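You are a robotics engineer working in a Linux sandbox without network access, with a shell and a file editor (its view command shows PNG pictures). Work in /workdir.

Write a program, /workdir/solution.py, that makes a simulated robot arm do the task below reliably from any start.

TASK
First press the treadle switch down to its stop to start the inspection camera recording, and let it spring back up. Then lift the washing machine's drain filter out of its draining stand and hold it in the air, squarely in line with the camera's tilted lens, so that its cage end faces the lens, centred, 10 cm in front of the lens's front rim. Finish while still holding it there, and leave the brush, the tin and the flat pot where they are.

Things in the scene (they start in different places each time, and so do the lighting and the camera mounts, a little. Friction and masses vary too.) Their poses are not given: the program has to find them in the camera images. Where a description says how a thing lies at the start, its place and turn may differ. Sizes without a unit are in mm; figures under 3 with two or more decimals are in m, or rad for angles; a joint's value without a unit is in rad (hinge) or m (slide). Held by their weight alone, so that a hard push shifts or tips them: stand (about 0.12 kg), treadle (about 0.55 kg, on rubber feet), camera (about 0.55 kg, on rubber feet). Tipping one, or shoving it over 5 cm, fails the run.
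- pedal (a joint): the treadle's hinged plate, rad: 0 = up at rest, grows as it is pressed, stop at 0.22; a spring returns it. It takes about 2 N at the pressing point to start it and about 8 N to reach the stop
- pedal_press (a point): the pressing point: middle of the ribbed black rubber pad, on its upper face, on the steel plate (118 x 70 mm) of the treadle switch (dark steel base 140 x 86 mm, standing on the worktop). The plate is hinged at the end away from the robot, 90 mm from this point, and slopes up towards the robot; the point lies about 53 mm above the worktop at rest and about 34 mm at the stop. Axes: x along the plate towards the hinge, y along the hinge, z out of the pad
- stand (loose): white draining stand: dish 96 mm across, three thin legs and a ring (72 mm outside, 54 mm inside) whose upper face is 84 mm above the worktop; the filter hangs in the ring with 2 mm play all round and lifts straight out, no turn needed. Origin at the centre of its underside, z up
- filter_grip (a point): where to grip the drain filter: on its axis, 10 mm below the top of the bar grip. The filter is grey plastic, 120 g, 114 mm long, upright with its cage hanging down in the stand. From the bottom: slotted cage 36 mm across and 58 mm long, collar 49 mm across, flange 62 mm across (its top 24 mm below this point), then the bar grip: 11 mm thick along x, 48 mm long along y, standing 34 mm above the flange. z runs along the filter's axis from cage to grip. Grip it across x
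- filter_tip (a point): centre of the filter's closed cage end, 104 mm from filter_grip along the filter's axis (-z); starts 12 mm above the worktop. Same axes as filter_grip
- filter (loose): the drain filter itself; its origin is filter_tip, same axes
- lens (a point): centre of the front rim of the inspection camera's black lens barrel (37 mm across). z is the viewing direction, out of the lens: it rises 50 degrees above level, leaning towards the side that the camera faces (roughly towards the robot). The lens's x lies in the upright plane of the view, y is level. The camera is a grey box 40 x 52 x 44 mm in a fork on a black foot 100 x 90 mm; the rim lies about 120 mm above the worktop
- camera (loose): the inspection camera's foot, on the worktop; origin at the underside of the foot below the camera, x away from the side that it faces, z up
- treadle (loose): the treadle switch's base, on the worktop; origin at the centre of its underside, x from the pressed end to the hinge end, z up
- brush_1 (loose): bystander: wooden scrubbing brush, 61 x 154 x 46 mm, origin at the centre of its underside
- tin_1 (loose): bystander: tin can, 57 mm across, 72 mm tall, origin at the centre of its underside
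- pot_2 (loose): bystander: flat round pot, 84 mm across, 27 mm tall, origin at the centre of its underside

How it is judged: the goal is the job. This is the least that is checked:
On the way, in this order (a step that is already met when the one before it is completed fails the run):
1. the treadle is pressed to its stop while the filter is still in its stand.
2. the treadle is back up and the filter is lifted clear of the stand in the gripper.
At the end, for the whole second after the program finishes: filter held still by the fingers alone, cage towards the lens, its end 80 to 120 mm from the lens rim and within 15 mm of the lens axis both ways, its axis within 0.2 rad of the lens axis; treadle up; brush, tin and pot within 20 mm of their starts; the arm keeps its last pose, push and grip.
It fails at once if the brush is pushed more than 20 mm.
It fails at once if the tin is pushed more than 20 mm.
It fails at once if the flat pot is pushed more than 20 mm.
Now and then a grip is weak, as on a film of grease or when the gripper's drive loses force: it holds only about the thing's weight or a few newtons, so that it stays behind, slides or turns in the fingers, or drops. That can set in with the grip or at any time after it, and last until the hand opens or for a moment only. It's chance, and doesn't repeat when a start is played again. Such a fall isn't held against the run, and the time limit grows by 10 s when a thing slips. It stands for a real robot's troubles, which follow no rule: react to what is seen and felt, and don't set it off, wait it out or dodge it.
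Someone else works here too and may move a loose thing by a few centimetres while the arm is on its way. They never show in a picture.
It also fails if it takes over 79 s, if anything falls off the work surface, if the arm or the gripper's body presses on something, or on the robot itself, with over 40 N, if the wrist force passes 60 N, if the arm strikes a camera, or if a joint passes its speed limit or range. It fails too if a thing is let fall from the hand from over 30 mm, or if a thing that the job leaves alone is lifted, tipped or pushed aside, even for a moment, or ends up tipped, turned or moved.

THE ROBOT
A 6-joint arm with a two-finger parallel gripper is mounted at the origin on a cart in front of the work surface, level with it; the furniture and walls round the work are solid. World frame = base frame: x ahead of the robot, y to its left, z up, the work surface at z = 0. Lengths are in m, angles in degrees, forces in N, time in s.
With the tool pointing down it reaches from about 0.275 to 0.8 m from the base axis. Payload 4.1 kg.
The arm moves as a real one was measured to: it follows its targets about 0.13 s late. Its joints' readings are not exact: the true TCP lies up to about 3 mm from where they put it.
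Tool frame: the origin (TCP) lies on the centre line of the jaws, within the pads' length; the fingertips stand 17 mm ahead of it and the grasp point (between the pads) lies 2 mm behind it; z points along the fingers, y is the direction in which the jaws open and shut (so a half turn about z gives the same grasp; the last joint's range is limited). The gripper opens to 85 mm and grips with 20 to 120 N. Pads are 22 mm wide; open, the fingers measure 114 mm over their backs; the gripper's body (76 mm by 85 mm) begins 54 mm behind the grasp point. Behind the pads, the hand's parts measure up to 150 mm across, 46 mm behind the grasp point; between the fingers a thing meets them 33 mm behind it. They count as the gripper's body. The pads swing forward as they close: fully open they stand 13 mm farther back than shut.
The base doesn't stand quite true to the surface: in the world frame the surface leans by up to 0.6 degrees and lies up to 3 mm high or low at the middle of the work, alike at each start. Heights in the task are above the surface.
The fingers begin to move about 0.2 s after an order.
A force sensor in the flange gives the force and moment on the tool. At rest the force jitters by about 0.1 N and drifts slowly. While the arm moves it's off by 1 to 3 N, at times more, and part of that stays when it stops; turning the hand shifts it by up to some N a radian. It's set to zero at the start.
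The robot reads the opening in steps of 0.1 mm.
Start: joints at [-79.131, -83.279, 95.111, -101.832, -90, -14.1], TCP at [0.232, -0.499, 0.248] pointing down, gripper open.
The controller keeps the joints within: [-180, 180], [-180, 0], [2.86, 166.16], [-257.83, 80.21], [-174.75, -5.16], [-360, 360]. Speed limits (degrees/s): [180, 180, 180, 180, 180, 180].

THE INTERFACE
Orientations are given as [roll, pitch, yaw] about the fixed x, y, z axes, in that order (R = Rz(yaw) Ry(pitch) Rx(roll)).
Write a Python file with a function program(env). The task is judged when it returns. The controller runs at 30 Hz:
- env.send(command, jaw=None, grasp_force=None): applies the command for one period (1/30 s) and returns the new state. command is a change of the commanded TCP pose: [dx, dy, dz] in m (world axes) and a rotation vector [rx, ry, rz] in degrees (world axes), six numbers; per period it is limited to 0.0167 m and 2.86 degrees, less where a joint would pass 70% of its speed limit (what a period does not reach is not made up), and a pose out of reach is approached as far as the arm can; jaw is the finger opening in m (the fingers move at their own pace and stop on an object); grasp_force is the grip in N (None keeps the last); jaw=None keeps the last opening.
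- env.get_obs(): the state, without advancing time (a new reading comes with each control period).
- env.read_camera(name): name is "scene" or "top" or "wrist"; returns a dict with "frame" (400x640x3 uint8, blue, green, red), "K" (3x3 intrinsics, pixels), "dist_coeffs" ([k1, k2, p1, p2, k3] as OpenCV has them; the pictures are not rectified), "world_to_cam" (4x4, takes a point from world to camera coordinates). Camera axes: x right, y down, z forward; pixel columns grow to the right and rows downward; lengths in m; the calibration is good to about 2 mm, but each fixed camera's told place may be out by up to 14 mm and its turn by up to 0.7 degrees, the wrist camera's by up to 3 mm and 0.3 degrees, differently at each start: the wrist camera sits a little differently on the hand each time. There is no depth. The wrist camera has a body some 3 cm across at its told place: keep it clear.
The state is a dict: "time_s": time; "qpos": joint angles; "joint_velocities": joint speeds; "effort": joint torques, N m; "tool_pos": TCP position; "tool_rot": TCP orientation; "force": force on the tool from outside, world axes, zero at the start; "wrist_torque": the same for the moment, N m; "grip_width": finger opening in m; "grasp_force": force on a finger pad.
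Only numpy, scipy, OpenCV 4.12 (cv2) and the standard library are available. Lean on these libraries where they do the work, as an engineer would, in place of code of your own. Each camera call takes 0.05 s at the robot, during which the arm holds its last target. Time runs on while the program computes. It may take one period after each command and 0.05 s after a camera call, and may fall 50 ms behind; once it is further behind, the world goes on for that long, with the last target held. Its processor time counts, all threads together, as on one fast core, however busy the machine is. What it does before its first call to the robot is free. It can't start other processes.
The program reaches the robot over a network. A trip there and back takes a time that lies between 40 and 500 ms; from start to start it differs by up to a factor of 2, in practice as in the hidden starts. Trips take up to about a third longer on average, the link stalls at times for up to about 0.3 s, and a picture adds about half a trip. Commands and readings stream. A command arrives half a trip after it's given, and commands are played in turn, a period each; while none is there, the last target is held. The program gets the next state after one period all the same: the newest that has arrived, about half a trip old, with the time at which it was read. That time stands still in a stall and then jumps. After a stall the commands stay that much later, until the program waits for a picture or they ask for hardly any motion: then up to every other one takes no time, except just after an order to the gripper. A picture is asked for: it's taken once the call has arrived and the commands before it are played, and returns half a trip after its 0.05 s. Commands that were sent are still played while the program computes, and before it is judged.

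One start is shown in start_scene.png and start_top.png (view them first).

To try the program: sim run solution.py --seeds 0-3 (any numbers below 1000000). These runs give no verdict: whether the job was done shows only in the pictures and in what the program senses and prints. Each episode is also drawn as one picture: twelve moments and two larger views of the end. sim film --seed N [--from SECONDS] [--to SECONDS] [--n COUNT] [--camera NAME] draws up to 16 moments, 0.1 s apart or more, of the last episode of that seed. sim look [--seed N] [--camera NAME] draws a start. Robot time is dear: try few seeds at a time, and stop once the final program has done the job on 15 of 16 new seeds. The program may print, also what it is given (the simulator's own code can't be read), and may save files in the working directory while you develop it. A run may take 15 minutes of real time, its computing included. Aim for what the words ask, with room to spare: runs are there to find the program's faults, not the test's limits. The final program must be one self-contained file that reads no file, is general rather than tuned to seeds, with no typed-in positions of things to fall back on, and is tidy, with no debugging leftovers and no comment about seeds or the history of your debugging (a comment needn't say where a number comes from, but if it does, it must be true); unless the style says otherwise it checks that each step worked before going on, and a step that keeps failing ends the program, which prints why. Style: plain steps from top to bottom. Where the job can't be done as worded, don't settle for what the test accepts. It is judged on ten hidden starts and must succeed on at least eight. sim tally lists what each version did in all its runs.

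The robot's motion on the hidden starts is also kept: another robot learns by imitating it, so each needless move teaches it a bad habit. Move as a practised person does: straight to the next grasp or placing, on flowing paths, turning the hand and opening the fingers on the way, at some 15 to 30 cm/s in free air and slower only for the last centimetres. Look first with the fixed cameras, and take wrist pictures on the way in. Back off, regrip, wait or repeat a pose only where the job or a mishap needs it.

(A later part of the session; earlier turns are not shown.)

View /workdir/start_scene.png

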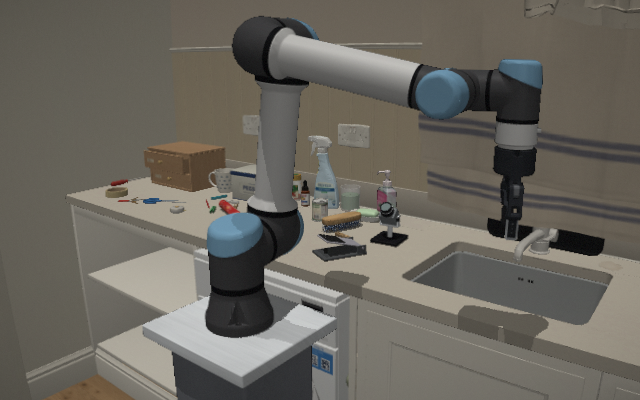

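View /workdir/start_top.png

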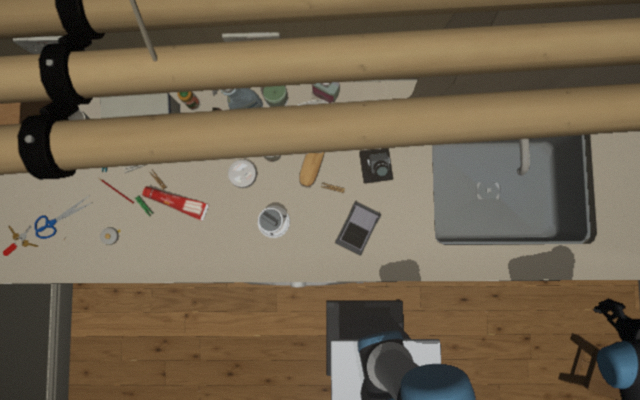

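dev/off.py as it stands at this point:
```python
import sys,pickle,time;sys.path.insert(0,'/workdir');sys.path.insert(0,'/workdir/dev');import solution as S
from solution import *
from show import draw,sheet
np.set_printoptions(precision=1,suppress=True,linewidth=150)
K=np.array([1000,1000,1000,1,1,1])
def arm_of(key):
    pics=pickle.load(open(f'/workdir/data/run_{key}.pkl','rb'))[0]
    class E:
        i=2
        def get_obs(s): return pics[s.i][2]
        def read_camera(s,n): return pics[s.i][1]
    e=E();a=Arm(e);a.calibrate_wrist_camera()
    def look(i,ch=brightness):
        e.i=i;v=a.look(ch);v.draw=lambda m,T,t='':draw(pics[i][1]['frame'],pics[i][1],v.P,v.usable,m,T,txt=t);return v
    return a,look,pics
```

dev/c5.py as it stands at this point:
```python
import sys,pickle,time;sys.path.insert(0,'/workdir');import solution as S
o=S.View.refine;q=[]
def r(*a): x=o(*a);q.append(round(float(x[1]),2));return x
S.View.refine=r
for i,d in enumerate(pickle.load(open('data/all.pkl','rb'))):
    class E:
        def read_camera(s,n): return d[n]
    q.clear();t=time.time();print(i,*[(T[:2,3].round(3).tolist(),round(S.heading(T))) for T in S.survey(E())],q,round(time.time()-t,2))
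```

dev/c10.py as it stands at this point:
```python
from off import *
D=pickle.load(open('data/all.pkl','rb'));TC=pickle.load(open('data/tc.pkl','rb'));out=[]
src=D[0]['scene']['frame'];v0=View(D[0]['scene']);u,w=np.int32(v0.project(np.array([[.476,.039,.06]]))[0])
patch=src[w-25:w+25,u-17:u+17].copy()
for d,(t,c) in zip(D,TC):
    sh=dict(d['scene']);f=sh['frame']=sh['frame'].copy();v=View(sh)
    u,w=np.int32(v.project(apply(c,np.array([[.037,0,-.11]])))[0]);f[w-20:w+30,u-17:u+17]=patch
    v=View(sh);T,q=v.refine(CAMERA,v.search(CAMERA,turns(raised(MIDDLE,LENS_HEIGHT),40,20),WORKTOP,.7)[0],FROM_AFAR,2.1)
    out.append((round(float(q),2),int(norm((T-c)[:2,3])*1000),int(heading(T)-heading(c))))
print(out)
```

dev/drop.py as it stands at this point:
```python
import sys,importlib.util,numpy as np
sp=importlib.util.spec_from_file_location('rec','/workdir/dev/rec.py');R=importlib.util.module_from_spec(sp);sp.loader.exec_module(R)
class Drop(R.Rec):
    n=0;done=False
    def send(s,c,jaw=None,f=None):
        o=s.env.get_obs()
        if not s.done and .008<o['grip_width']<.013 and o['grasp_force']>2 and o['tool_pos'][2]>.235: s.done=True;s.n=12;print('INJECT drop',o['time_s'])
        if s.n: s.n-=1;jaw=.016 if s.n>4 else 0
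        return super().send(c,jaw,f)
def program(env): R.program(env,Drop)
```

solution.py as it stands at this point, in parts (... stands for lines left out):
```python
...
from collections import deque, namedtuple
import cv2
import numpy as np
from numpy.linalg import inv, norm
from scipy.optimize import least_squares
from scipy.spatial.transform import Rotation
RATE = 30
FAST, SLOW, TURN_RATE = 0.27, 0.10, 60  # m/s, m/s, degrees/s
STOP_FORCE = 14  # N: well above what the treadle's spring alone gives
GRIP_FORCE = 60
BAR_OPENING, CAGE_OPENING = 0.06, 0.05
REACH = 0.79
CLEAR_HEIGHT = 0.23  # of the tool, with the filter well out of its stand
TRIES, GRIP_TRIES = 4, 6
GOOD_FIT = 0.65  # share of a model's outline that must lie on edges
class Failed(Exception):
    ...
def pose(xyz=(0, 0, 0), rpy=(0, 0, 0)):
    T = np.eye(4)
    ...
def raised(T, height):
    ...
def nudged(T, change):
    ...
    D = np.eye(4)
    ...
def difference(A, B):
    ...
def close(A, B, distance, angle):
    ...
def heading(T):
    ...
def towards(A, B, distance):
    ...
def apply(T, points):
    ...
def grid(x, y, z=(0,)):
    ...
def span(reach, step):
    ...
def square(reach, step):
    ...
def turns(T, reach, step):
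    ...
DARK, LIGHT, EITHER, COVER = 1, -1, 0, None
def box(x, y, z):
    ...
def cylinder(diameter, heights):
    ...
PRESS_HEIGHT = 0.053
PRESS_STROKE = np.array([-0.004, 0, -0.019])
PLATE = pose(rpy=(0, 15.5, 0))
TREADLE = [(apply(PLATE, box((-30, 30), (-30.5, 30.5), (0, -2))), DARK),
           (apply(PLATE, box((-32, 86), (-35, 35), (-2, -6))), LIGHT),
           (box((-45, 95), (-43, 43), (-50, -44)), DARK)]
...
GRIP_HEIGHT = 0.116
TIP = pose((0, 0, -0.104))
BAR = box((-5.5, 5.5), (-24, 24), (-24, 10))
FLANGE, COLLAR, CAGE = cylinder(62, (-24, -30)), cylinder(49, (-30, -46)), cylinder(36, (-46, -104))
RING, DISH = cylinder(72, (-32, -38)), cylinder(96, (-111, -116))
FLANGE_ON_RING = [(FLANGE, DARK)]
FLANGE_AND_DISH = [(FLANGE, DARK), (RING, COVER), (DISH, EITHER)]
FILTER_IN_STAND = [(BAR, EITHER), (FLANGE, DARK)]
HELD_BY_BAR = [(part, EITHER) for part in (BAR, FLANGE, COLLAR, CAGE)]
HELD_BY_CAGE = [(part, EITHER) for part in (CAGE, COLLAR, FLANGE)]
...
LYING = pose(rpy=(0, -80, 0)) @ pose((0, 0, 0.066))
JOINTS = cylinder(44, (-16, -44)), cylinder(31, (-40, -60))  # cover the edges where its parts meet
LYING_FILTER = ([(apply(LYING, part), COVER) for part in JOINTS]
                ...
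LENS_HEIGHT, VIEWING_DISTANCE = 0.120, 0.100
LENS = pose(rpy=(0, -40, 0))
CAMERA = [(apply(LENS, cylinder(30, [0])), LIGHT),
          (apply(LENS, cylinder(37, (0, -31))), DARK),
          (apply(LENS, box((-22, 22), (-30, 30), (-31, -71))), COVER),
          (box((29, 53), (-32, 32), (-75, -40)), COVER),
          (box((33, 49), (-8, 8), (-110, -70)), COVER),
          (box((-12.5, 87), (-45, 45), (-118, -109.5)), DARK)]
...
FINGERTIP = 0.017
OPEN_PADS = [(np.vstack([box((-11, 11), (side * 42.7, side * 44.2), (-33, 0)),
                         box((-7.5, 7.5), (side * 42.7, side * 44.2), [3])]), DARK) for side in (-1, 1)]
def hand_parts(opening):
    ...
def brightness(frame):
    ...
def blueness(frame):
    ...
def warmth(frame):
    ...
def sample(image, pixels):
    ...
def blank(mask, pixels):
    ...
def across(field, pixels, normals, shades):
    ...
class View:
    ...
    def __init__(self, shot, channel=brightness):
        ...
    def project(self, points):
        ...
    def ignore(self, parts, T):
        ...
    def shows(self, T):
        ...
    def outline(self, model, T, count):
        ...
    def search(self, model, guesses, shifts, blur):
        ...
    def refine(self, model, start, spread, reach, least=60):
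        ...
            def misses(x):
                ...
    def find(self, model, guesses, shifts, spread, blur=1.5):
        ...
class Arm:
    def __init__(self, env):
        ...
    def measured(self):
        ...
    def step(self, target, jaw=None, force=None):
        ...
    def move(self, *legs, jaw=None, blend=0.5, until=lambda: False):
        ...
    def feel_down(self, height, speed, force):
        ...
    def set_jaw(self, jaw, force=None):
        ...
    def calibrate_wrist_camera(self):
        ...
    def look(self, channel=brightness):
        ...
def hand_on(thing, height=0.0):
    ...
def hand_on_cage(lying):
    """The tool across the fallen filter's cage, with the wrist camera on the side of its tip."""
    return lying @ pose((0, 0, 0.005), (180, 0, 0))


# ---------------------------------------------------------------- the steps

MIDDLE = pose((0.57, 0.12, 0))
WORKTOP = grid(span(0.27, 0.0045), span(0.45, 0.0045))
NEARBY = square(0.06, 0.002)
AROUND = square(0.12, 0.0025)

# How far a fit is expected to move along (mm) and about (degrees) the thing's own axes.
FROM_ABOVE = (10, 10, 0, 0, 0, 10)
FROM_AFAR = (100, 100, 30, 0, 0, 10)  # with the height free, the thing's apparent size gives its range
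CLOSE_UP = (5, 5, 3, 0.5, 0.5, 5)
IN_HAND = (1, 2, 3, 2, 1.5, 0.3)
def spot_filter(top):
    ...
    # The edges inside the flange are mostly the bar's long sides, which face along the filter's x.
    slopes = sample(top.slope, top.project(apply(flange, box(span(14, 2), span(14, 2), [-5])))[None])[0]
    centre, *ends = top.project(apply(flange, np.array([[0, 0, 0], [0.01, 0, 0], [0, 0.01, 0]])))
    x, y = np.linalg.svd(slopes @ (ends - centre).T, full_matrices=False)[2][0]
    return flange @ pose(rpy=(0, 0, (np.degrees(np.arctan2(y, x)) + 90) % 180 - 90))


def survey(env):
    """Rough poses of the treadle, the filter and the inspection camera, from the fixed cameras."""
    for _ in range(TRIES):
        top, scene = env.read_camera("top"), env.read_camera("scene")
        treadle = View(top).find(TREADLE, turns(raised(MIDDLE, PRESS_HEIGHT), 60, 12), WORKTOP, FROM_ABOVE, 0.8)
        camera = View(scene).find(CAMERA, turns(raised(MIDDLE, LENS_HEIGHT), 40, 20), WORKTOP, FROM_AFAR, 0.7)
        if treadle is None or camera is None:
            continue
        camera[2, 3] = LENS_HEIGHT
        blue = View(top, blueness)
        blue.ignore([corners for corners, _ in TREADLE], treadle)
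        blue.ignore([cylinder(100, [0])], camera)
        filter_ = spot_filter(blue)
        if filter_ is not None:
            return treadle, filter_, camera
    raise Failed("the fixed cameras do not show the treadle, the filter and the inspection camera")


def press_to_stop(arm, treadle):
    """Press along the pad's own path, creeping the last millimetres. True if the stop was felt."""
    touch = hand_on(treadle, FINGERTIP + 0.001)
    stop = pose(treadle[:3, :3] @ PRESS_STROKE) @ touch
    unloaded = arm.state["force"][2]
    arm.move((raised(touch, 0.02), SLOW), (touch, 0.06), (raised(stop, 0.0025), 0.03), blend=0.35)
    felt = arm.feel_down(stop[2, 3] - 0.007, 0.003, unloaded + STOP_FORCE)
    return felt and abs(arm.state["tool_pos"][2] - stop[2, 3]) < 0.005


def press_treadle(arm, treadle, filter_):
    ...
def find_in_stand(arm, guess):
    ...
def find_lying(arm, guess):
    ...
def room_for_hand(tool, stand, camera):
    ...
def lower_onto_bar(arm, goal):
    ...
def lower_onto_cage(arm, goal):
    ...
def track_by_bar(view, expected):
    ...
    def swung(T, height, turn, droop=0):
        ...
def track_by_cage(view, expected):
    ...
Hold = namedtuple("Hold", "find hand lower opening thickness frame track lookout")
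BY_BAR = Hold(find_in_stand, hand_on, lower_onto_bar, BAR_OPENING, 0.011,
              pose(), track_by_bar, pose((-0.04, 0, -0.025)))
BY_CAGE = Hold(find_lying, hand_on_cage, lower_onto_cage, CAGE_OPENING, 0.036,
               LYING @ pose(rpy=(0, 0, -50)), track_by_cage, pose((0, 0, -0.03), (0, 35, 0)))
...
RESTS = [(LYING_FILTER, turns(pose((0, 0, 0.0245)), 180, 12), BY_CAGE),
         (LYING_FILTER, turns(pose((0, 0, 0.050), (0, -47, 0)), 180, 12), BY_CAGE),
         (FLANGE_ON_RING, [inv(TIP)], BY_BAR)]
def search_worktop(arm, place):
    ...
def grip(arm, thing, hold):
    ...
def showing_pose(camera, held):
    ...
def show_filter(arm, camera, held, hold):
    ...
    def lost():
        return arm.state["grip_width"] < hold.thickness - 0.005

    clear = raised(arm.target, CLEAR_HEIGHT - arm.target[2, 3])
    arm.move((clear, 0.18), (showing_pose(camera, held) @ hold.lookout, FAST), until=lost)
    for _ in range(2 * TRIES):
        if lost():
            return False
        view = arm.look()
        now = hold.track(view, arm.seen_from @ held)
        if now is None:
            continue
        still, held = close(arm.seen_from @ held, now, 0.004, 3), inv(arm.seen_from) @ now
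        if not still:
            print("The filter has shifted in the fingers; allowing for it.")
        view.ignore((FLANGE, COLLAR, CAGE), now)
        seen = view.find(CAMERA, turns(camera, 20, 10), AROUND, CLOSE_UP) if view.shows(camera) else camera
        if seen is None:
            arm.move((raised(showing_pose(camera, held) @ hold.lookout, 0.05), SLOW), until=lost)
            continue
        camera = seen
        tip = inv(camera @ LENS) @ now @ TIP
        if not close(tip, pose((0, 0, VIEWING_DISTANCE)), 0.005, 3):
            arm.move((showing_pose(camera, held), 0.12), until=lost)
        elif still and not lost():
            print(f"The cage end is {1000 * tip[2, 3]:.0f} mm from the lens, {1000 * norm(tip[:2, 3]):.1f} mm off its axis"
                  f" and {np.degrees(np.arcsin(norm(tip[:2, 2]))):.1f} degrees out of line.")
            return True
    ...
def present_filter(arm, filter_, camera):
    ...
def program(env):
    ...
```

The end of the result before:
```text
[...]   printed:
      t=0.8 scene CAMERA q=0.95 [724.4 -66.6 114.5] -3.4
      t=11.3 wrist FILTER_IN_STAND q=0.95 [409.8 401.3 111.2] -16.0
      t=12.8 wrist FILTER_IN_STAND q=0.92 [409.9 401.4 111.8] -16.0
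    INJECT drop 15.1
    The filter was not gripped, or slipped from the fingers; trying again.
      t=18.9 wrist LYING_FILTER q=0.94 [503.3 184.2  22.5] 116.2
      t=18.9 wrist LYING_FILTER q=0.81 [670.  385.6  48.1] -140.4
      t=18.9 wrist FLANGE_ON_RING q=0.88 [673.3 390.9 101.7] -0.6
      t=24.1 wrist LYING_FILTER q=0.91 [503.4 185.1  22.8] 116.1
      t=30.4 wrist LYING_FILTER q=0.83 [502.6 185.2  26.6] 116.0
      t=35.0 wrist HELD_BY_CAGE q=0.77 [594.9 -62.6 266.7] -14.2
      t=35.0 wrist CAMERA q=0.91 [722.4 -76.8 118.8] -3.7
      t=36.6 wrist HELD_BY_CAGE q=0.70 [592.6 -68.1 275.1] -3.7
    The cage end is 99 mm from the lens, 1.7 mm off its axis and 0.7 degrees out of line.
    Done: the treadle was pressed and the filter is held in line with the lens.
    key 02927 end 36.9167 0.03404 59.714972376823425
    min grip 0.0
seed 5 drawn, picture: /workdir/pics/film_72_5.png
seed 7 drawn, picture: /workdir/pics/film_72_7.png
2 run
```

```bash
cd /workdir; python3 - <<'E'
s=open('solution.py').read()
a=s.index("def survey");b=s.index("def press_to_stop")
s=s[:a]+'''def survey(env):
    """Rough poses of the treadle, the filter and the inspection camera, from the fixed cameras."""
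    for _ in range(TRIES):
        shot, scene = env.read_camera("top"), View(env.read_camera("scene"))
        treadle = View(shot).find(TREADLE, turns(raised(MIDDLE, PRESS_HEIGHT), 60, 12), WORKTOP, FROM_ABOVE, 0.8)
        if treadle is None:
            continue
        top = View(shot, blueness)
        top.ignore([corners for corners, _ in TREADLE], treadle)
        filter_ = spot_filter(top)
        if filter_ is None:
            continue
        scene.ignore([np.vstack([BAR, RING, DISH])], filter_)
        camera = scene.find(CAMERA, turns(raised(MIDDLE, LENS_HEIGHT), 30, 15), WORKTOP, FROM_AFAR, 0.5)
        if camera is not None:
            return treadle, filter_, raised(camera, LENS_HEIGHT - camera[2, 3])
    raise Failed("the fixed cameras do not show the treadle, the filter and the inspection camera")


'''+s[b:]
open('solution.py','w').write(s)
E
cat > dev/c10.py <<'E'
from off import *
D=pickle.load(open('data/all.pkl','rb'));TC=pickle.load(open('data/tc.pkl','rb'))
src=D[0]['scene']['frame'];v0=View(D[0]['scene']);u,w=np.int32(v0.project(np.array([[.476,.039,.06]]))[0])
patch=src[w-25:w+25,u-17:u+17].copy()
for blur in(.5,.7):
  out=[]
  for d,(t,c) in zip(D,TC):
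    sh=dict(d['scene']);f=sh['frame']=sh['frame'].copy();v=View(sh)
    u,w=np.int32(v.project(apply(c,np.array([[.037,0,-.11]])))[0]);f[w-20:w+30,u-17:u+17]=patch
    v=View(sh);v.usable[w-17:w+27,u-12:u+16]=0
    T,q=v.refine(CAMERA,v.search(CAMERA,turns(raised(MIDDLE,LENS_HEIGHT),30,15),WORKTOP,blur)[0],FROM_AFAR,3*blur)
    out.append((round(float(q),2),int(norm((T-c)[:2,3])*1000),int(heading(T)-heading(c))))
  print(out)
E
python3 dev/c10.py; python3 dev/c5.py
```

View /workdir/pics/film_72_5.png

```text
[(0.92, 38, 0), (0.92, 13, -1), (0.57, 218, -47), (0.93, 24, -1), (0.89, 18, -1), (0.93, 7, 1), (0.9, 9, 0), (0.84, 1, -1), (0.87, 15, -1), (0.88, 47, -4), (0.93, 6, 0), (0.92, 48, -2), (0.88, 11, -1), (0.92, 35, -3), (0.89, 4, -2), (0.93, 33, 2), (0.87, 6, 0), (0.92, 7, -1), (0.91, 17, 0), (0.81, 7, 0), (0.91, 16, -1), (0.84, 51, -2), (0.92, 14, -7), (0.89, 24, -1), (0.89, 17, 0), (0.92, 31, 0), (0.82, 6, 0), (0.93, 15, 0), (0.83, 1, -7), (0.9, 24, 0), (0.94, 52, -2), (0.9, 4, 0), (0.94, 26, -1)]
[(0.9, 39, 0), (0.92, 13, -1), (0.45, 197, -58), (0.93, 24, 0), (0.91, 19, -1), (0.93, 8, 1), (0.83, 35, -6), (0.84, 7, -1), (0.89, 28, -2), (0.9, 46, -4), (0.39, 152, -39), (0.9, 52, -2), (0.9, 6, -1), (0.92, 36, -3), (0.91, 5, -2), (0.93, 30, 1), (0.87, 2, -1), (0.92, 9, 0), (0.92, 16, 0), (0.84, 4, 0), (0.89, 21, -1), (0.85, 52, -2), (0.92, 35, -2), (0.88, 25, -1), (0.89, 21, 0), (0.92, 32, 0), (0.89, 5, 0), (0.93, 14, 0), (0.46, 196, -41), (0.89, 21, 0), (0.93, 49, -2), (0.91, 4, 0), (0.47, 204, -19)]
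0 ([0.433, 0.329], 26) ([0.484, 0.039], -4) ([0.664, -0.098], 13) [0.9, 0.98] 0.61
1 ([0.447, 0.306], 24) ([0.444, 0.1], 14) ([0.713, -0.119], 15) [0.89, 1.0] 0.54
2 ([0.535, 0.36], -11) ([0.442, 0.184], -25) ([0.691, 0.03], 16) [0.86, 0.99] 0.48
3 ([0.494, -0.025], -8) ([0.402, 0.316], 0) ([0.649, 0.0], -7) [0.88, 1.0] 0.5
4 ([0.459, 0.056], -29) ([0.513, 0.234], -35) ([0.634, -0.035], -10) [0.87, 0.96] 0.51
5 ([0.467, 0.08], -46) ([0.413, 0.398], -15) ([0.724, -0.067], -3) [0.9, 0.97] 0.53
6 ([0.43, 0.256], -25) ([0.482, 0.043], -40) ([0.696, 0.091], -16) [0.93, 0.94] 0.51
7 ([0.465, 0.231], 16) ([0.485, 0.441], -32) ([0.623, -0.081], 17) [0.92, 0.93] 0.46
8 ([0.468, 0.335], 6) ([0.446, 0.194], -7) ([0.677, 0.036], -10) [0.89, 0.97] 0.46
9 ([0.476, 0.372], -6) ([0.455, 0.183], -48) ([0.696, -0.051], -9) [0.86, 0.94] 0.5
10 ([0.406, 0.229], 12) ([0.581, 0.3], -46) ([0.678, -0.003], 10) [0.89, 1.0] 0.48
11 ([0.458, 0.349], -4) ([0.451, 0.071], -4) ([0.695, -0.06], -5) [0.83, 0.93] 0.48
12 ([0.388, 0.196], -5) ([0.501, -0.014], -19) ([0.667, 0.025], -8) [0.9, 0.97] 0.49
13 ([0.455, 0.324], -10) ([0.427, 0.121], 3) ([0.671, 0.059], -12) [0.89, 1.0] 0.47
14 ([0.454, 0.387], -14) ([0.481, 0.154], 6) ([0.684, -0.023], 16) [0.86, 0.99] 0.57
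15 ([0.467, 0.411], 23) ([0.447, 0.2], -19) ([0.661, -0.047], -1) [0.88, 1.0] 0.54
16 ([0.382, 0.23], -2) ([0.507, 0.036], -18) ([0.71, -0.027], 16) [0.91, 0.95] 0.48
17 ([0.442, 0.078], -13) ([0.455, 0.42], 32) ([0.618, -0.069], 6) [0.93, 0.98] 0.46
18 ([0.519, 0.305], 7) ([0.552, 0.002], -3) ([0.636, -0.089], 1) [0.87, 0.97] 0.44
19 ([0.417, 0.193], 2) ([0.394, 0.35], 0) ([0.559, 0.018], 16) [0.88, 0.94] 0.45
20 ([0.371, 0.295], 8) ([0.451, 0.148], 33) ([0.599, 0.035], 8) [0.87, 0.99] 0.45
21 ([0.464, -0.005], -17) ([0.435, 0.426], 5) ([0.631, 0.007], -4) [0.91, 0.93] 0.46
22 ([0.477, 0.017], -3) ([0.469, 0.274], -29) ([0.677, -0.079], -2) [0.9, 0.99] 0.43
23 ([0.533, 0.345], -17) ([0.431, 0.245], 58) ([0.725, -0.117], 16) [0.84, 0.95] 0.49
24 ([0.41, 0.106], 4) ([0.415, 0.286], 13) ([0.56, -0.072], 12) [0.92, 0.97] 0.44
25 ([0.458, 0.026], 21) ([0.541, 0.299], -4) ([0.594, 0.004], 0) [0.9, 0.97] 0.41
26 ([0.436, 0.167], 5) ([0.541, 0.342], -33) ([0.61, 0.037], 3) [0.84, 0.93] 0.41
27 ([0.44, 0.196], 24) ([0.59, 0.01], -13) ([0.661, -0.08], -6) [0.91, 0.99] 0.47
28 ([0.467, -0.019], -16) ([0.441, 0.362], 5) ([0.624, 0.029], 14) [0.88, 0.98] 0.57
29 ([0.429, 0.175], 24) ([0.487, 0.37], -17) ([0.679, -0.092], 11) [0.89, 0.98] 0.44
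30 ([0.498, 0.295], -8) ([0.428, 0.046], -23) ([0.704, 0.016], -10) [0.85, 0.98] 0.42
31 ([0.42, 0.157], -12) ([0.398, 0.416], 13) ([0.67, -0.03], 4) [0.89, 0.97] 0.45
32 ([0.414, 0.22], -2) ([0.545, 0.426], -50) ([0.725, 0.031], -8) [0.88, 1.0] 0.48
```

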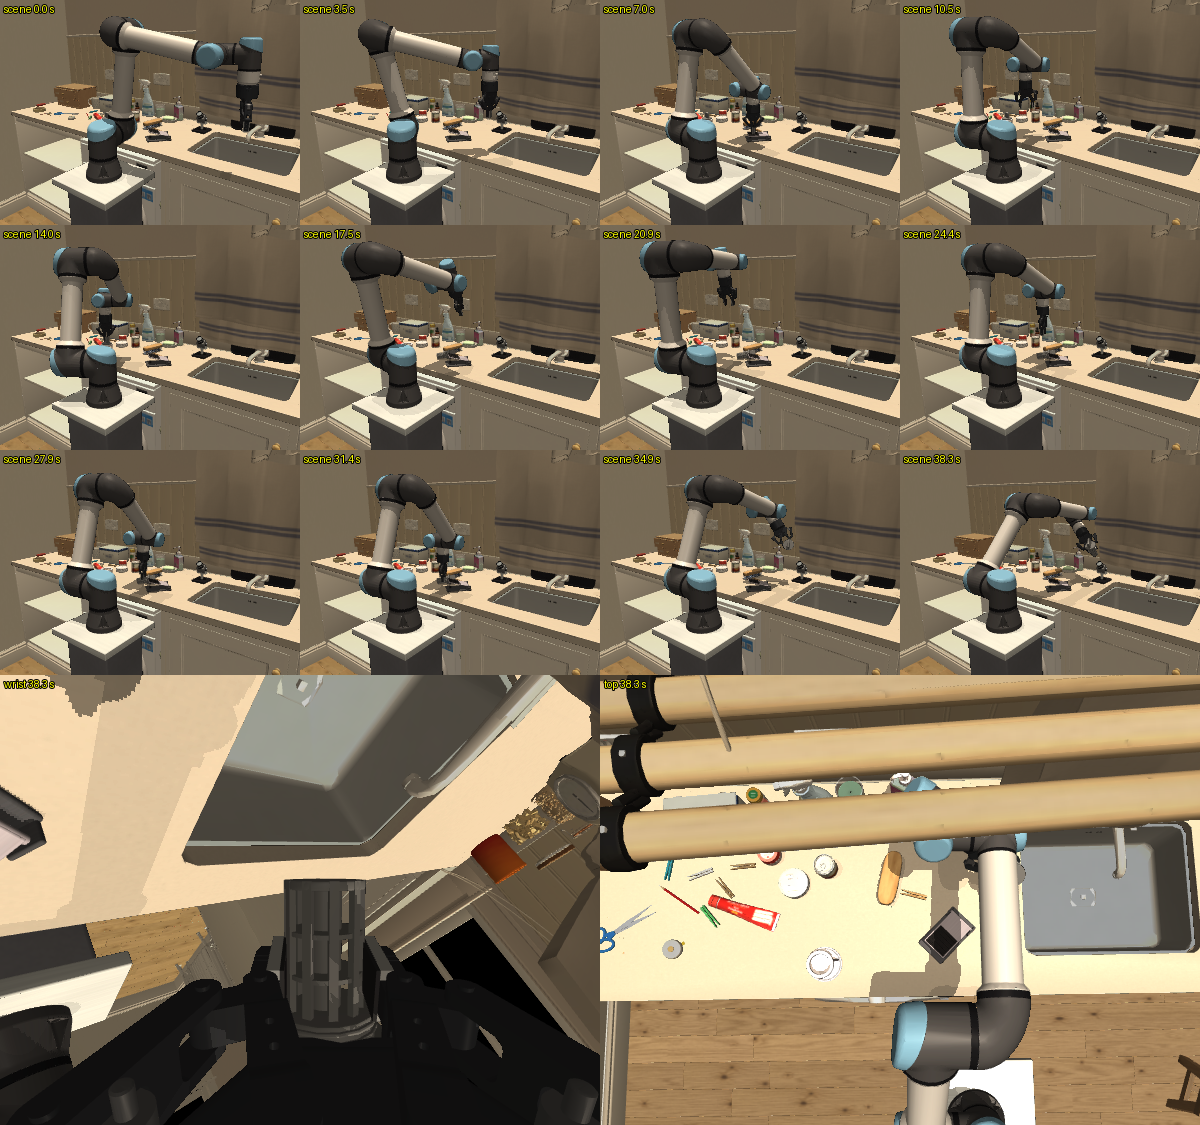

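```bash
cd /workdir; sed -n '1,/the steps/p' solution.py; awk 'length>120{print FILENAME": "FNR": "length}' solution.py; python3 -m pyflakes solution.py 2>&1 | head
```

```text
"""Press the treadle, lift the drain filter out of its stand and hold it in front of the lens.

Things are found by matching the outlines of simple solid models to the edges in a picture:
roughly with the fixed cameras, then exactly with the wrist camera on the way in.
Poses are 4x4 matrices in metres; the models are written in millimetres.
"""
from collections import deque, namedtuple

import cv2
import numpy as np
from numpy.linalg import inv, norm
from scipy.optimize import least_squares
from scipy.spatial.transform import Rotation

RATE = 30
FAST, SLOW, TURN_RATE = 0.27, 0.10, 60  # m/s, m/s, degrees/s
STOP_FORCE = 14  # N: well above what the treadle's spring alone gives
GRIP_FORCE = 60
BAR_OPENING, CAGE_OPENING = 0.06, 0.05
REACH = 0.79
CLEAR_HEIGHT = 0.23  # of the tool, with the filter well out of its stand
TRIES, GRIP_TRIES = 4, 6
GOOD_FIT = 0.65  # share of a model's outline that must lie on edges


class Failed(Exception):
    """A step that could not be made to work."""


# ---------------------------------------------------------------- geometry

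def pose(xyz=(0, 0, 0), rpy=(0, 0, 0)):
    T = np.eye(4)
    T[:3, :3] = Rotation.from_euler("xyz", rpy, degrees=True).as_matrix()
    T[:3, 3] = xyz
    return T


def raised(T, height):
    return pose((0, 0, height)) @ T


def nudged(T, change):
    """T moved along (mm) and turned about (degrees) its own axes."""
    D = np.eye(4)
    D[:3, :3], D[:3, 3] = cv2.Rodrigues(np.radians(change[3:]))[0], change[:3] / 1000
    return T @ D


def difference(A, B):
    """Shift and rotation vector (degrees), in world axes, that take pose A to pose B."""
    return np.r_[B[:3, 3] - A[:3, 3], Rotation.from_matrix(B[:3, :3] @ A[:3, :3].T).as_rotvec(degrees=True)]


def close(A, B, distance, angle):
    change = difference(A, B)
    return norm(change[:3]) < distance and norm(change[3:]) < angle


def heading(T):
    return np.degrees(np.arctan2(T[1, 0], T[0, 0]))


def towards(A, B, distance):
    """Pose A shifted level in the direction of B."""
    way = (B[:3, 3] - A[:3, 3]) * [1, 1, 0]
    return pose(way * distance / max(norm(way), distance)) @ A


def apply(T, points):
    return points @ T[:3, :3].T + T[:3, 3]


def grid(x, y, z=(0,)):
    return np.array(np.meshgrid(x, y, z)).reshape(3, -1).T


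def span(reach, step):
    return np.arange(-reach, reach + step / 2, step)


def square(reach, step):
    """Level shifts all round."""
    return grid(span(reach, step), span(reach, step))


def turns(T, reach, step):
    """Pose T turned about the vertical through its origin."""
    return [pose(T[:3, 3], (0, 0, angle)) @ pose(-T[:3, 3]) @ T for angle in span(reach, step)]


# ---------------------------------------------------------------- models
# A model lists convex parts from front to back, each with how it looks against its surroundings.

DARK, LIGHT, EITHER, COVER = 1, -1, 0, None


def box(x, y, z):
    return grid(x, y, z) / 1000


def cylinder(diameter, heights):
    angles = np.linspace(0, 2 * np.pi, 32, endpoint=False)
    return np.array([(diameter / 2 * np.cos(a), diameter / 2 * np.sin(a), z) for z in heights for a in angles]) / 1000


# Treadle: origin at the pressing point, x level towards the hinge. Pad, plate, base.
PRESS_HEIGHT = 0.053
PRESS_STROKE = np.array([-0.004, 0, -0.019])
PLATE = pose(rpy=(0, 15.5, 0))
TREADLE = [(apply(PLATE, box((-30, 30), (-30.5, 30.5), (0, -2))), DARK),
           (apply(PLATE, box((-32, 86), (-35, 35), (-2, -6))), LIGHT),
           (box((-45, 95), (-43, 43), (-50, -44)), DARK)]

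# Filter: origin at the grip point, z from cage to grip.
GRIP_HEIGHT = 0.116
TIP = pose((0, 0, -0.104))
BAR = box((-5.5, 5.5), (-24, 24), (-24, 10))
FLANGE, COLLAR, CAGE = cylinder(62, (-24, -30)), cylinder(49, (-30, -46)), cylinder(36, (-46, -104))
RING, DISH = cylinder(72, (-32, -38)), cylinder(96, (-111, -116))
FLANGE_ON_RING = [(FLANGE, DARK)]
FLANGE_AND_DISH = [(FLANGE, DARK), (RING, COVER), (DISH, EITHER)]
FILTER_IN_STAND = [(BAR, EITHER), (FLANGE, DARK)]
HELD_BY_BAR = [(part, EITHER) for part in (BAR, FLANGE, COLLAR, CAGE)]
HELD_BY_CAGE = [(part, EITHER) for part in (CAGE, COLLAR, FLANGE)]

# A filter on its side: origin in the cage, x towards the tip and level when it rests on flange and cage.
LYING = pose(rpy=(0, -80, 0)) @ pose((0, 0, 0.066))
JOINTS = cylinder(44, (-16, -44)), cylinder(31, (-40, -60))  # cover the edges where its parts meet
LYING_FILTER = ([(apply(LYING, part), COVER) for part in JOINTS]
                + [(apply(LYING, part), DARK) for part in (FLANGE, COLLAR, CAGE)])

# Inspection camera: origin at the lens, x level and away from the side that it faces.
# Glass, barrel, box, fork, post, foot.
LENS_HEIGHT, VIEWING_DISTANCE = 0.120, 0.100
LENS = pose(rpy=(0, -40, 0))
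CAMERA = [(apply(LENS, cylinder(30, [0])), LIGHT),
          (apply(LENS, cylinder(37, (0, -31))), DARK),
          (apply(LENS, box((-22, 22), (-30, 30), (-31, -71))), COVER),
          (box((29, 53), (-32, 32), (-75, -40)), COVER),
          (box((33, 49), (-8, 8), (-110, -70)), COVER),
          (box((-12.5, 87), (-45, 45), (-118, -109.5)), DARK)]

# Hand, in the tool frame.
FINGERTIP = 0.017
OPEN_PADS = [(np.vstack([box((-11, 11), (side * 42.7, side * 44.2), (-33, 0)),
                         box((-7.5, 7.5), (side * 42.7, side * 44.2), [3])]), DARK) for side in (-1, 1)]


def hand_parts(opening):
    """The palm, fingers and links, which hide part of the wrist picture."""
    half = opening * 500
    tip = 17 - 13 * (half / 42.5) ** 2
    parts = [box((-38, 11), (-45, 45), (-56, -70))]
    for side in (-1, 1):
        parts.append(np.vstack([box((-12, 12), (side * (half - 1), side * (half + 8)), [tip]),
                                box((-14, 14), (side * (half - 1), side * (half + 17)), (tip - 20, tip - 40))]))
        parts.append(np.vstack([box((-13, 13), (side * half, side * (half + 40)), [tip - 44]),
                                box((-13, 13), (side * half / 2, side * 75), [-75])]))
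    return parts


# ---------------------------------------------------------------- seeing

def brightness(frame):
    return cv2.cvtColor(frame, cv2.COLOR_BGR2GRAY)


def blueness(frame):
    """Shows the white stand best against the beige worktop."""
    return frame[..., 0]


def warmth(frame):
    """Red over blue, capped near the beige worktop's own: grey things are dark and shadows hardly show."""
    ratio = (frame[..., 2] + 10) / (frame[..., 0] + 10)
    worktop = np.median(ratio[:200:4, ::4])
    return 150 * np.clip(ratio / worktop, 0.8, 1.05) ** 2


def sample(image, pixels):
    return cv2.remap(image, np.float32(pixels), None, cv2.INTER_LINEAR)


def blank(mask, pixels):
    cv2.fillConvexPoly(mask, np.int32(cv2.convexHull(pixels) * 8), 0, shift=3)


def across(field, pixels, normals, shades):
    """A gradient field's component across an outline, positive where it has the expected sense."""
    gradient = sample(field, pixels)
    value = gradient[..., 0] * normals[:, 0] + gradient[..., 1] * normals[:, 1]
    return np.where(shades == EITHER, np.abs(value), value * shades)


class View:
    """The edges of one picture, and the means to fit models to them."""

    def __init__(self, shot, channel=brightness):
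        self.P = shot["K"] @ shot["world_to_cam"][:3]
        grey = cv2.undistort(channel(np.float32(shot["frame"])), shot["K"], shot["dist_coeffs"])
        grey = cv2.GaussianBlur(grey, (0, 0), 0.6)
        level = cv2.blur(cv2.dilate(grey, np.ones((5, 5))), (5, 5)) + 15
        slopes = [cv2.Sobel(grey, cv2.CV_32F, i, 1 - i, scale=1 / 8) / level for i in (1, 0)]
        size = np.hypot(cv2.magnitude(*slopes), 0.02)
        self.slope = cv2.merge(slopes)
        self.direction = cv2.merge([slope / size for slope in slopes])
        self.usable = np.ones(grey.shape, np.uint8)

    def project(self, points):
        h = apply(self.P, points)
        return np.float32(h[:, :2] / h[:, 2:])

    def ignore(self, parts, T):
        for corners in parts:
            blank(self.usable, self.project(apply(T, corners)))

    def shows(self, T):
        """Whether the origin of T falls within the picture."""
        return sample(np.ones_like(self.usable), self.project(T[None, :3, 3])[None])[0, 0] > 0

    def outline(self, model, T, count):
        """Up to count points round each part of the model at pose T, with their outward normals and shades."""
        free, rows = np.ones_like(self.usable), []
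        for corners, shade in model:
            pixels = self.project(apply(T, corners))
            if shade is not COVER:
                first = cv2.convexHull(pixels, returnPoints=False).ravel()
                second = np.roll(first, -1)
                sides = pixels[second] - pixels[first]
                lengths = norm(sides, axis=1)
                ends = np.cumsum(lengths)
                along = (np.arange(count) + 0.5) * ends[-1] / count
                i = np.searchsorted(ends, along)
                share = (ends[i] - along) / lengths[i]
                points = corners[second[i]] + share[:, None] * (corners[first[i]] - corners[second[i]])
                normals = sides[i, ::-1] * [1, -1] / lengths[i, None]
                seen = sample(free, self.project(apply(T, points))[None])[0] > 0
                rows.append(np.c_[points, normals, np.full(count, shade)][seen])
            blank(free, pixels)
        rows = np.float32(np.vstack(rows))
        return rows[:, :3], rows[:, 3:5], rows[:, 5]

    def search(self, model, guesses, shifts, blur):
        """Of all guesses, each shifted in all ways, the pose whose outline lies best on the edges, and its score."""
        field = cv2.GaussianBlur(self.direction * self.usable[..., None], (0, 0), blur)
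        offsets = np.float32(self.P[:, :3] @ shifts.T)[:, :, None]
        best, best_score = guesses[0], 0
        for T in guesses:
            points, normals, shades = self.outline(model, T, 28)
            if len(points) < 10:
                continue
            u, v, w = np.float32(apply(self.P, apply(T, points)).T)[:, None] + offsets
            agreement = across(field, cv2.merge([u / w, v / w]), normals, shades)
            scores = (agreement * np.abs(agreement)).mean(axis=1)
            if scores.max() > best_score:
                best, best_score = pose(shifts[scores.argmax()]) @ T, scores.max()
        return best, best_score

    def refine(self, model, start, spread, reach, least=60):
        """The pose near start that fits best, and the share of the visible outline that lies on an edge.

        spread is the expected error of start along and about its axes, reach that of its outline in pixels.
        The share is taken of no fewer than least points, so that a fit gains nothing by hiding its outline.
        """
        spread, x = np.array(spread, float), np.zeros(6)
        for width in np.linspace(reach, 1.5, 4):
            T = nudged(start, x * spread)
            points, normals, shades = self.outline(model, T, 90)
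            if len(points) < 40:
                return T, 0
            pixels, steps = self.project(apply(T, points)), span(width, 0.25)[:, None]
            strength = across(self.slope, pixels + steps[..., None] * normals, normals, shades)
            peaks = (strength * np.exp(-0.5 * (steps / width) ** 2)).argmax(axis=0)
            edges = pixels + steps[peaks] * normals
            visible = sample(self.usable, pixels[None])[0] > 0
            found = visible & (across(self.direction, edges[None], normals, shades)[0] > 0.7)

            def misses(x):
                h = apply(self.P, apply(nudged(start, x * spread), points))
                return np.sum((h[:, :2] / h[:, 2:] - edges) * normals, axis=1)[found]

            x = least_squares(lambda x: np.r_[np.arcsinh(2 * misses(x)) / 2, x], x, max_nfev=8).x
        return nudged(start, x * spread), np.sum(np.abs(misses(x)) < 1) / max(visible.sum(), least)

    def find(self, model, guesses, shifts, spread, blur=1.5):
        """The model's pose, or None if too little of its outline is there."""
        T, support = self.refine(model, self.search(model, guesses, shifts, blur)[0], spread, 3 * blur)
        return T if support >= GOOD_FIT else None


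# ---------------------------------------------------------------- moving

class Arm:
    def __init__(self, env):
        self.env = env
        self.state = env.get_obs()
        self.target = self.seen_from = self.last_held_at = self.measured()
        self.told_mount = self.true_mount = None

    def measured(self):
        return pose(self.state["tool_pos"], self.state["tool_rot"])

    def step(self, target, jaw=None, force=None):
        self.state = self.env.send(difference(self.target, target), jaw, force)
        self.target = target
        if self.state["grasp_force"] > 0.5:
            self.last_held_at = self.measured()

    def move(self, *legs, jaw=None, blend=0.5, until=lambda: False):
        """Flow through (pose, speed) legs, rounding the corners; brake early once until() holds."""
        start, path = self.target, [np.zeros(6)]
        for goal, speed in legs:
            end = difference(start, goal)
            seconds = max(norm((end - path[-1])[:3]) / speed, norm((end - path[-1])[3:]) / TURN_RATE)
            path.extend(np.linspace(path[-1], end, int(seconds * RATE) + 2)[1:])
        weights = np.hanning(int(blend * RATE) + 2)[1:-1]
        recent, ahead = deque([path[0]] * len(weights), len(weights)), deque(path[1:])
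        while ahead or np.any(recent[0] != recent[-1]):
            recent.append(ahead.popleft() if ahead else recent[-1])
            change = np.average(recent, axis=0, weights=weights)
            target = pose(start[:3, 3] + change[:3])
            target[:3, :3] = Rotation.from_rotvec(change[3:], degrees=True).as_matrix() @ start[:3, :3]
            self.step(target, jaw)
            if until():
                ahead.clear()

    def feel_down(self, height, speed, force):
        """Creep straight down to a height, never far ahead of the arm. True once the upward force is reached."""
        deadline = self.state["time_s"] + 12
        while self.target[2, 3] > height and self.state["time_s"] < deadline:
            if self.state["force"][2] > force:
                return True
            caught_up = self.state["tool_pos"][2] - self.target[2, 3] < 0.003
            self.step(raised(self.target, -speed / RATE if caught_up else 0))
        return False

    def set_jaw(self, jaw, force=None):
        """Open or shut the fingers and wait until they have stopped."""
        widths = deque(maxlen=4)
        first, began = self.state["grip_width"], self.state["time_s"]
        while self.state["time_s"] < began + 2.5:
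            before = self.state["time_s"]
            self.step(self.target, jaw, force)
            if self.state["time_s"] > before:
                widths.append(self.state["grip_width"])
            if len(widths) == 4 and np.ptp(widths) < 0.0003 and abs(widths[-1] - first) > 0.002:
                return

    def calibrate_wrist_camera(self):
        """Find where the wrist camera really sits from where it sees the open fingers' pads."""
        shot, tool = self.env.read_camera("wrist"), self.measured()
        self.told_mount = shot["world_to_cam"] @ tool
        pads, support = View(shot).refine(OPEN_PADS, tool, (2, 2, 2, 0, 0, 0), 7)
        self.true_mount = shot["world_to_cam"] @ (pads if support > 0.5 else tool)

    def look(self, channel=brightness):
        """A wrist picture; seen_from becomes the tool's pose at that moment."""
        shot = self.env.read_camera("wrist")
        self.state = self.env.get_obs()
        if not close(self.target, self.measured(), 0.006, 2):  # the controller cut a move short
            self.target = self.measured()
        self.seen_from = inv(shot["world_to_cam"]) @ self.told_mount
        view = View({**shot, "world_to_cam": self.true_mount @ inv(self.seen_from)}, channel)
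        view.ignore(hand_parts(self.state["grip_width"]), self.seen_from)
        return view


def hand_on(thing, height=0.0):
    """The tool pointing down at a thing's origin, with the jaws along the thing's x."""
    return raised(pose(thing[:3, 3], (180, 0, heading(thing) - 90)), height)


def hand_on_cage(lying):
    """The tool across the fallen filter's cage, with the wrist camera on the side of its tip."""
    return lying @ pose((0, 0, 0.005), (180, 0, 0))


# ---------------------------------------------------------------- the steps
solution.py: 592: 123
```

```bash
cd /workdir; python3 - <<'E'
s=open('solution.py').read()
def rep(a,b):
    global s
    assert s.count(a)==1,(a,s.count(a)); s=s.replace(a,b)
rep('''        if not close(self.target, self.measured(), 0.006, 2):  # the controller cut a move short
            self.target = self.measured()
        self.seen_from = inv(shot["world_to_cam"]) @ self.told_mount
''','''        self.seen_from = inv(shot["world_to_cam"]) @ self.told_mount
        at_rest = norm(self.state["joint_velocities"]) < 1 and close(self.seen_from, self.measured(), 0.001, 0.3)
        if at_rest and not close(self.target, self.seen_from, 0.006, 2):  # the controller cut a move short
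            self.target = self.seen_from
''')
rep('''            print(f"The cage end is {1000 * tip[2, 3]:.0f} mm from the lens, {1000 * norm(tip[:2, 3]):.1f} mm off its axis"
                  f" and {np.degrees(np.arcsin(norm(tip[:2, 2]))):.1f} degrees out of line.")
''','''            print(f"The cage end is {1000 * tip[2, 3]:.0f} mm from the lens, {1000 * norm(tip[:2, 3]):.1f} mm off"
                  f" its axis and {np.degrees(np.arcsin(norm(tip[:2, 2]))):.1f} degrees out of line.")
''')
rep("MIDDLE = pose((0.57, 0.12, 0))\n","# Where a search looks: the worktop within the arm's reach, or round a thing's last known place.\nMIDDLE = pose((0.57, 0.12, 0))\n")
open('solution.py','w').write(s)
E
cat > dev/moved.py <<'E'
import sys,importlib.util,numpy as np
sp=importlib.util.spec_from_file_location('rec','/workdir/dev/rec.py');R=importlib.util.module_from_spec(sp);sp.loader.exec_module(R)
S=R.S;o=S.survey
def sv(env):
    t,f,c=o(env);k=int(t[0,3]*1e5)%2
    d=S.pose((.015,-.04,0) if k else (-.035,.02,0));print('OFFSET',d[:3,3])
    return d@t@S.pose(rpy=(0,0,10)),d@f@S.pose(rpy=(0,0,15)),d@c
S.survey=sv
def program(env): R.program(env)
E
sim run dev/moved.py --seeds 22-24 | grep -v -e OPEN_PADS -e 'LYING_FILTER q=0.[0-6]' -e 'FLANGE_ON_RING q=0.[0-6]' -e HELD_BY -e drawn
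```

```text
seed 22: ran (19.95 s, 1.23 s of it while the program computed)
  peaks (forces smoothed over 0.04 s; joint_speed as a share of its limit): {'wrist_N': 28.45, 'joint_speed': 0.33}
  printed:
      t=0.2 top TREADLE q=0.91 [454.3  52.4  53. ] 28.2
      t=0.5 scene CAMERA q=0.97 [595.8 -51.2 110.5] -2.6
    OFFSET [-0.035  0.02   0.   ]
      t=4.5 wrist TREADLE q=0.88 [458.2  57.9  51.5] 29.6
      t=9.1 wrist TREADLE q=0.88 [458.1  57.5  51.4] 29.7
      t=11.2 wrist FILTER_IN_STAND q=0.90 [480.6 394.  112.5] 8.9
      t=12.6 wrist FILTER_IN_STAND q=0.92 [480.1 394.8 112.2] 8.3
      t=16.3 wrist CAMERA q=0.85 [613.5 -45.6 119.8] -2.5
      t=18.1 wrist CAMERA q=0.85 [613.5 -46.  119.7] -2.7
    The cage end is 102 mm from the lens, 1.5 mm off its axis and 0.2 degrees out of line.
    Done: the treadle was pressed and the filter is held in line with the lens.
    key 85555 end 18.5917 0.010655999999999999 18.054881393909454
    min grip 18.043845891952515
seed 23: ran (23.89 s, 1.22 s of it while the program computed)
  peaks (forces smoothed over 0.04 s; joint_speed as a share of its limit): {'wrist_N': 31.21, 'joint_speed': 0.35}; upsets: ['camera was moved 27 mm at 10.7 s']
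  printed:
      t=0.2 top TREADLE q=0.91 [386.7 277.   53. ] -13.3
      t=0.4 scene CAMERA q=0.99 [599.5  28.1 128.5] 1.6
    OFFSET [-0.035  0.02   0.   ]
      t=5.2 wrist TREADLE q=0.90 [383.  285.4  49.8] -12.2
      t=9.6 wrist TREADLE q=0.92 [382.8 285.6  49.6] -12.0
      t=11.3 wrist FILTER_IN_STAND q=0.87 [447.7  20.9 113.2] -52.5
      t=12.7 wrist FILTER_IN_STAND q=0.93 [447.6  20.8 113.8] -50.9
    The filter was not gripped, or slipped from the fingers; trying again.
      t=15.6 wrist FILTER_IN_STAND q=0.94 [447.6  20.4 113.3] -51.5
      t=17.0 wrist FILTER_IN_STAND q=0.94 [447.7  20.6 113.9] -51.5
      t=20.4 wrist CAMERA q=0.89 [620.9  49.2 118. ] 1.7
      t=22.0 wrist CAMERA q=0.89 [621.1  49.  117.7] 1.4
    The cage end is 101 mm from the lens, 1.1 mm off its axis and 0.2 degrees out of line.
    Done: the treadle was pressed and the filter is held in line with the lens.
    key 52848 end 22.5 0.010064 59.53369438648224
    min grip 5.4022883623838425
seed 24: ran (6.25 s, 2.3 s of it while the program computed)
  peaks (forces smoothed over 0.04 s; joint_speed as a share of its limit): {'wrist_N': 0.02, 'joint_speed': 0.0}
  printed:
      t=0.2 top TREADLE q=0.93 [448.4  84.6  53. ] -29.3
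      t=0.5 scene CAMERA q=0.39 [441.4  67.2 112.3] -15.5
      t=1.5 top TREADLE q=0.91 [448.4  84.6  53. ] -29.3
      t=1.8 scene CAMERA q=0.39 [444.3  69.8 110.7] -15.8
      t=2.6 top TREADLE q=0.91 [448.4  84.6  53. ] -29.4
      t=2.9 scene CAMERA q=0.44 [466.1 119.2  88.8] -18.8
      t=3.8 top TREADLE q=0.92 [448.4  84.6  53. ] -29.3
      t=4.0 scene CAMERA q=0.45 [466.2 119.3  88.7] -18.8
    Stopped: the fixed cameras do not show the treadle, the filter and the inspection camera
    key 16213 end 4.875 0.085396 0.0
    min grip None
3 run
```

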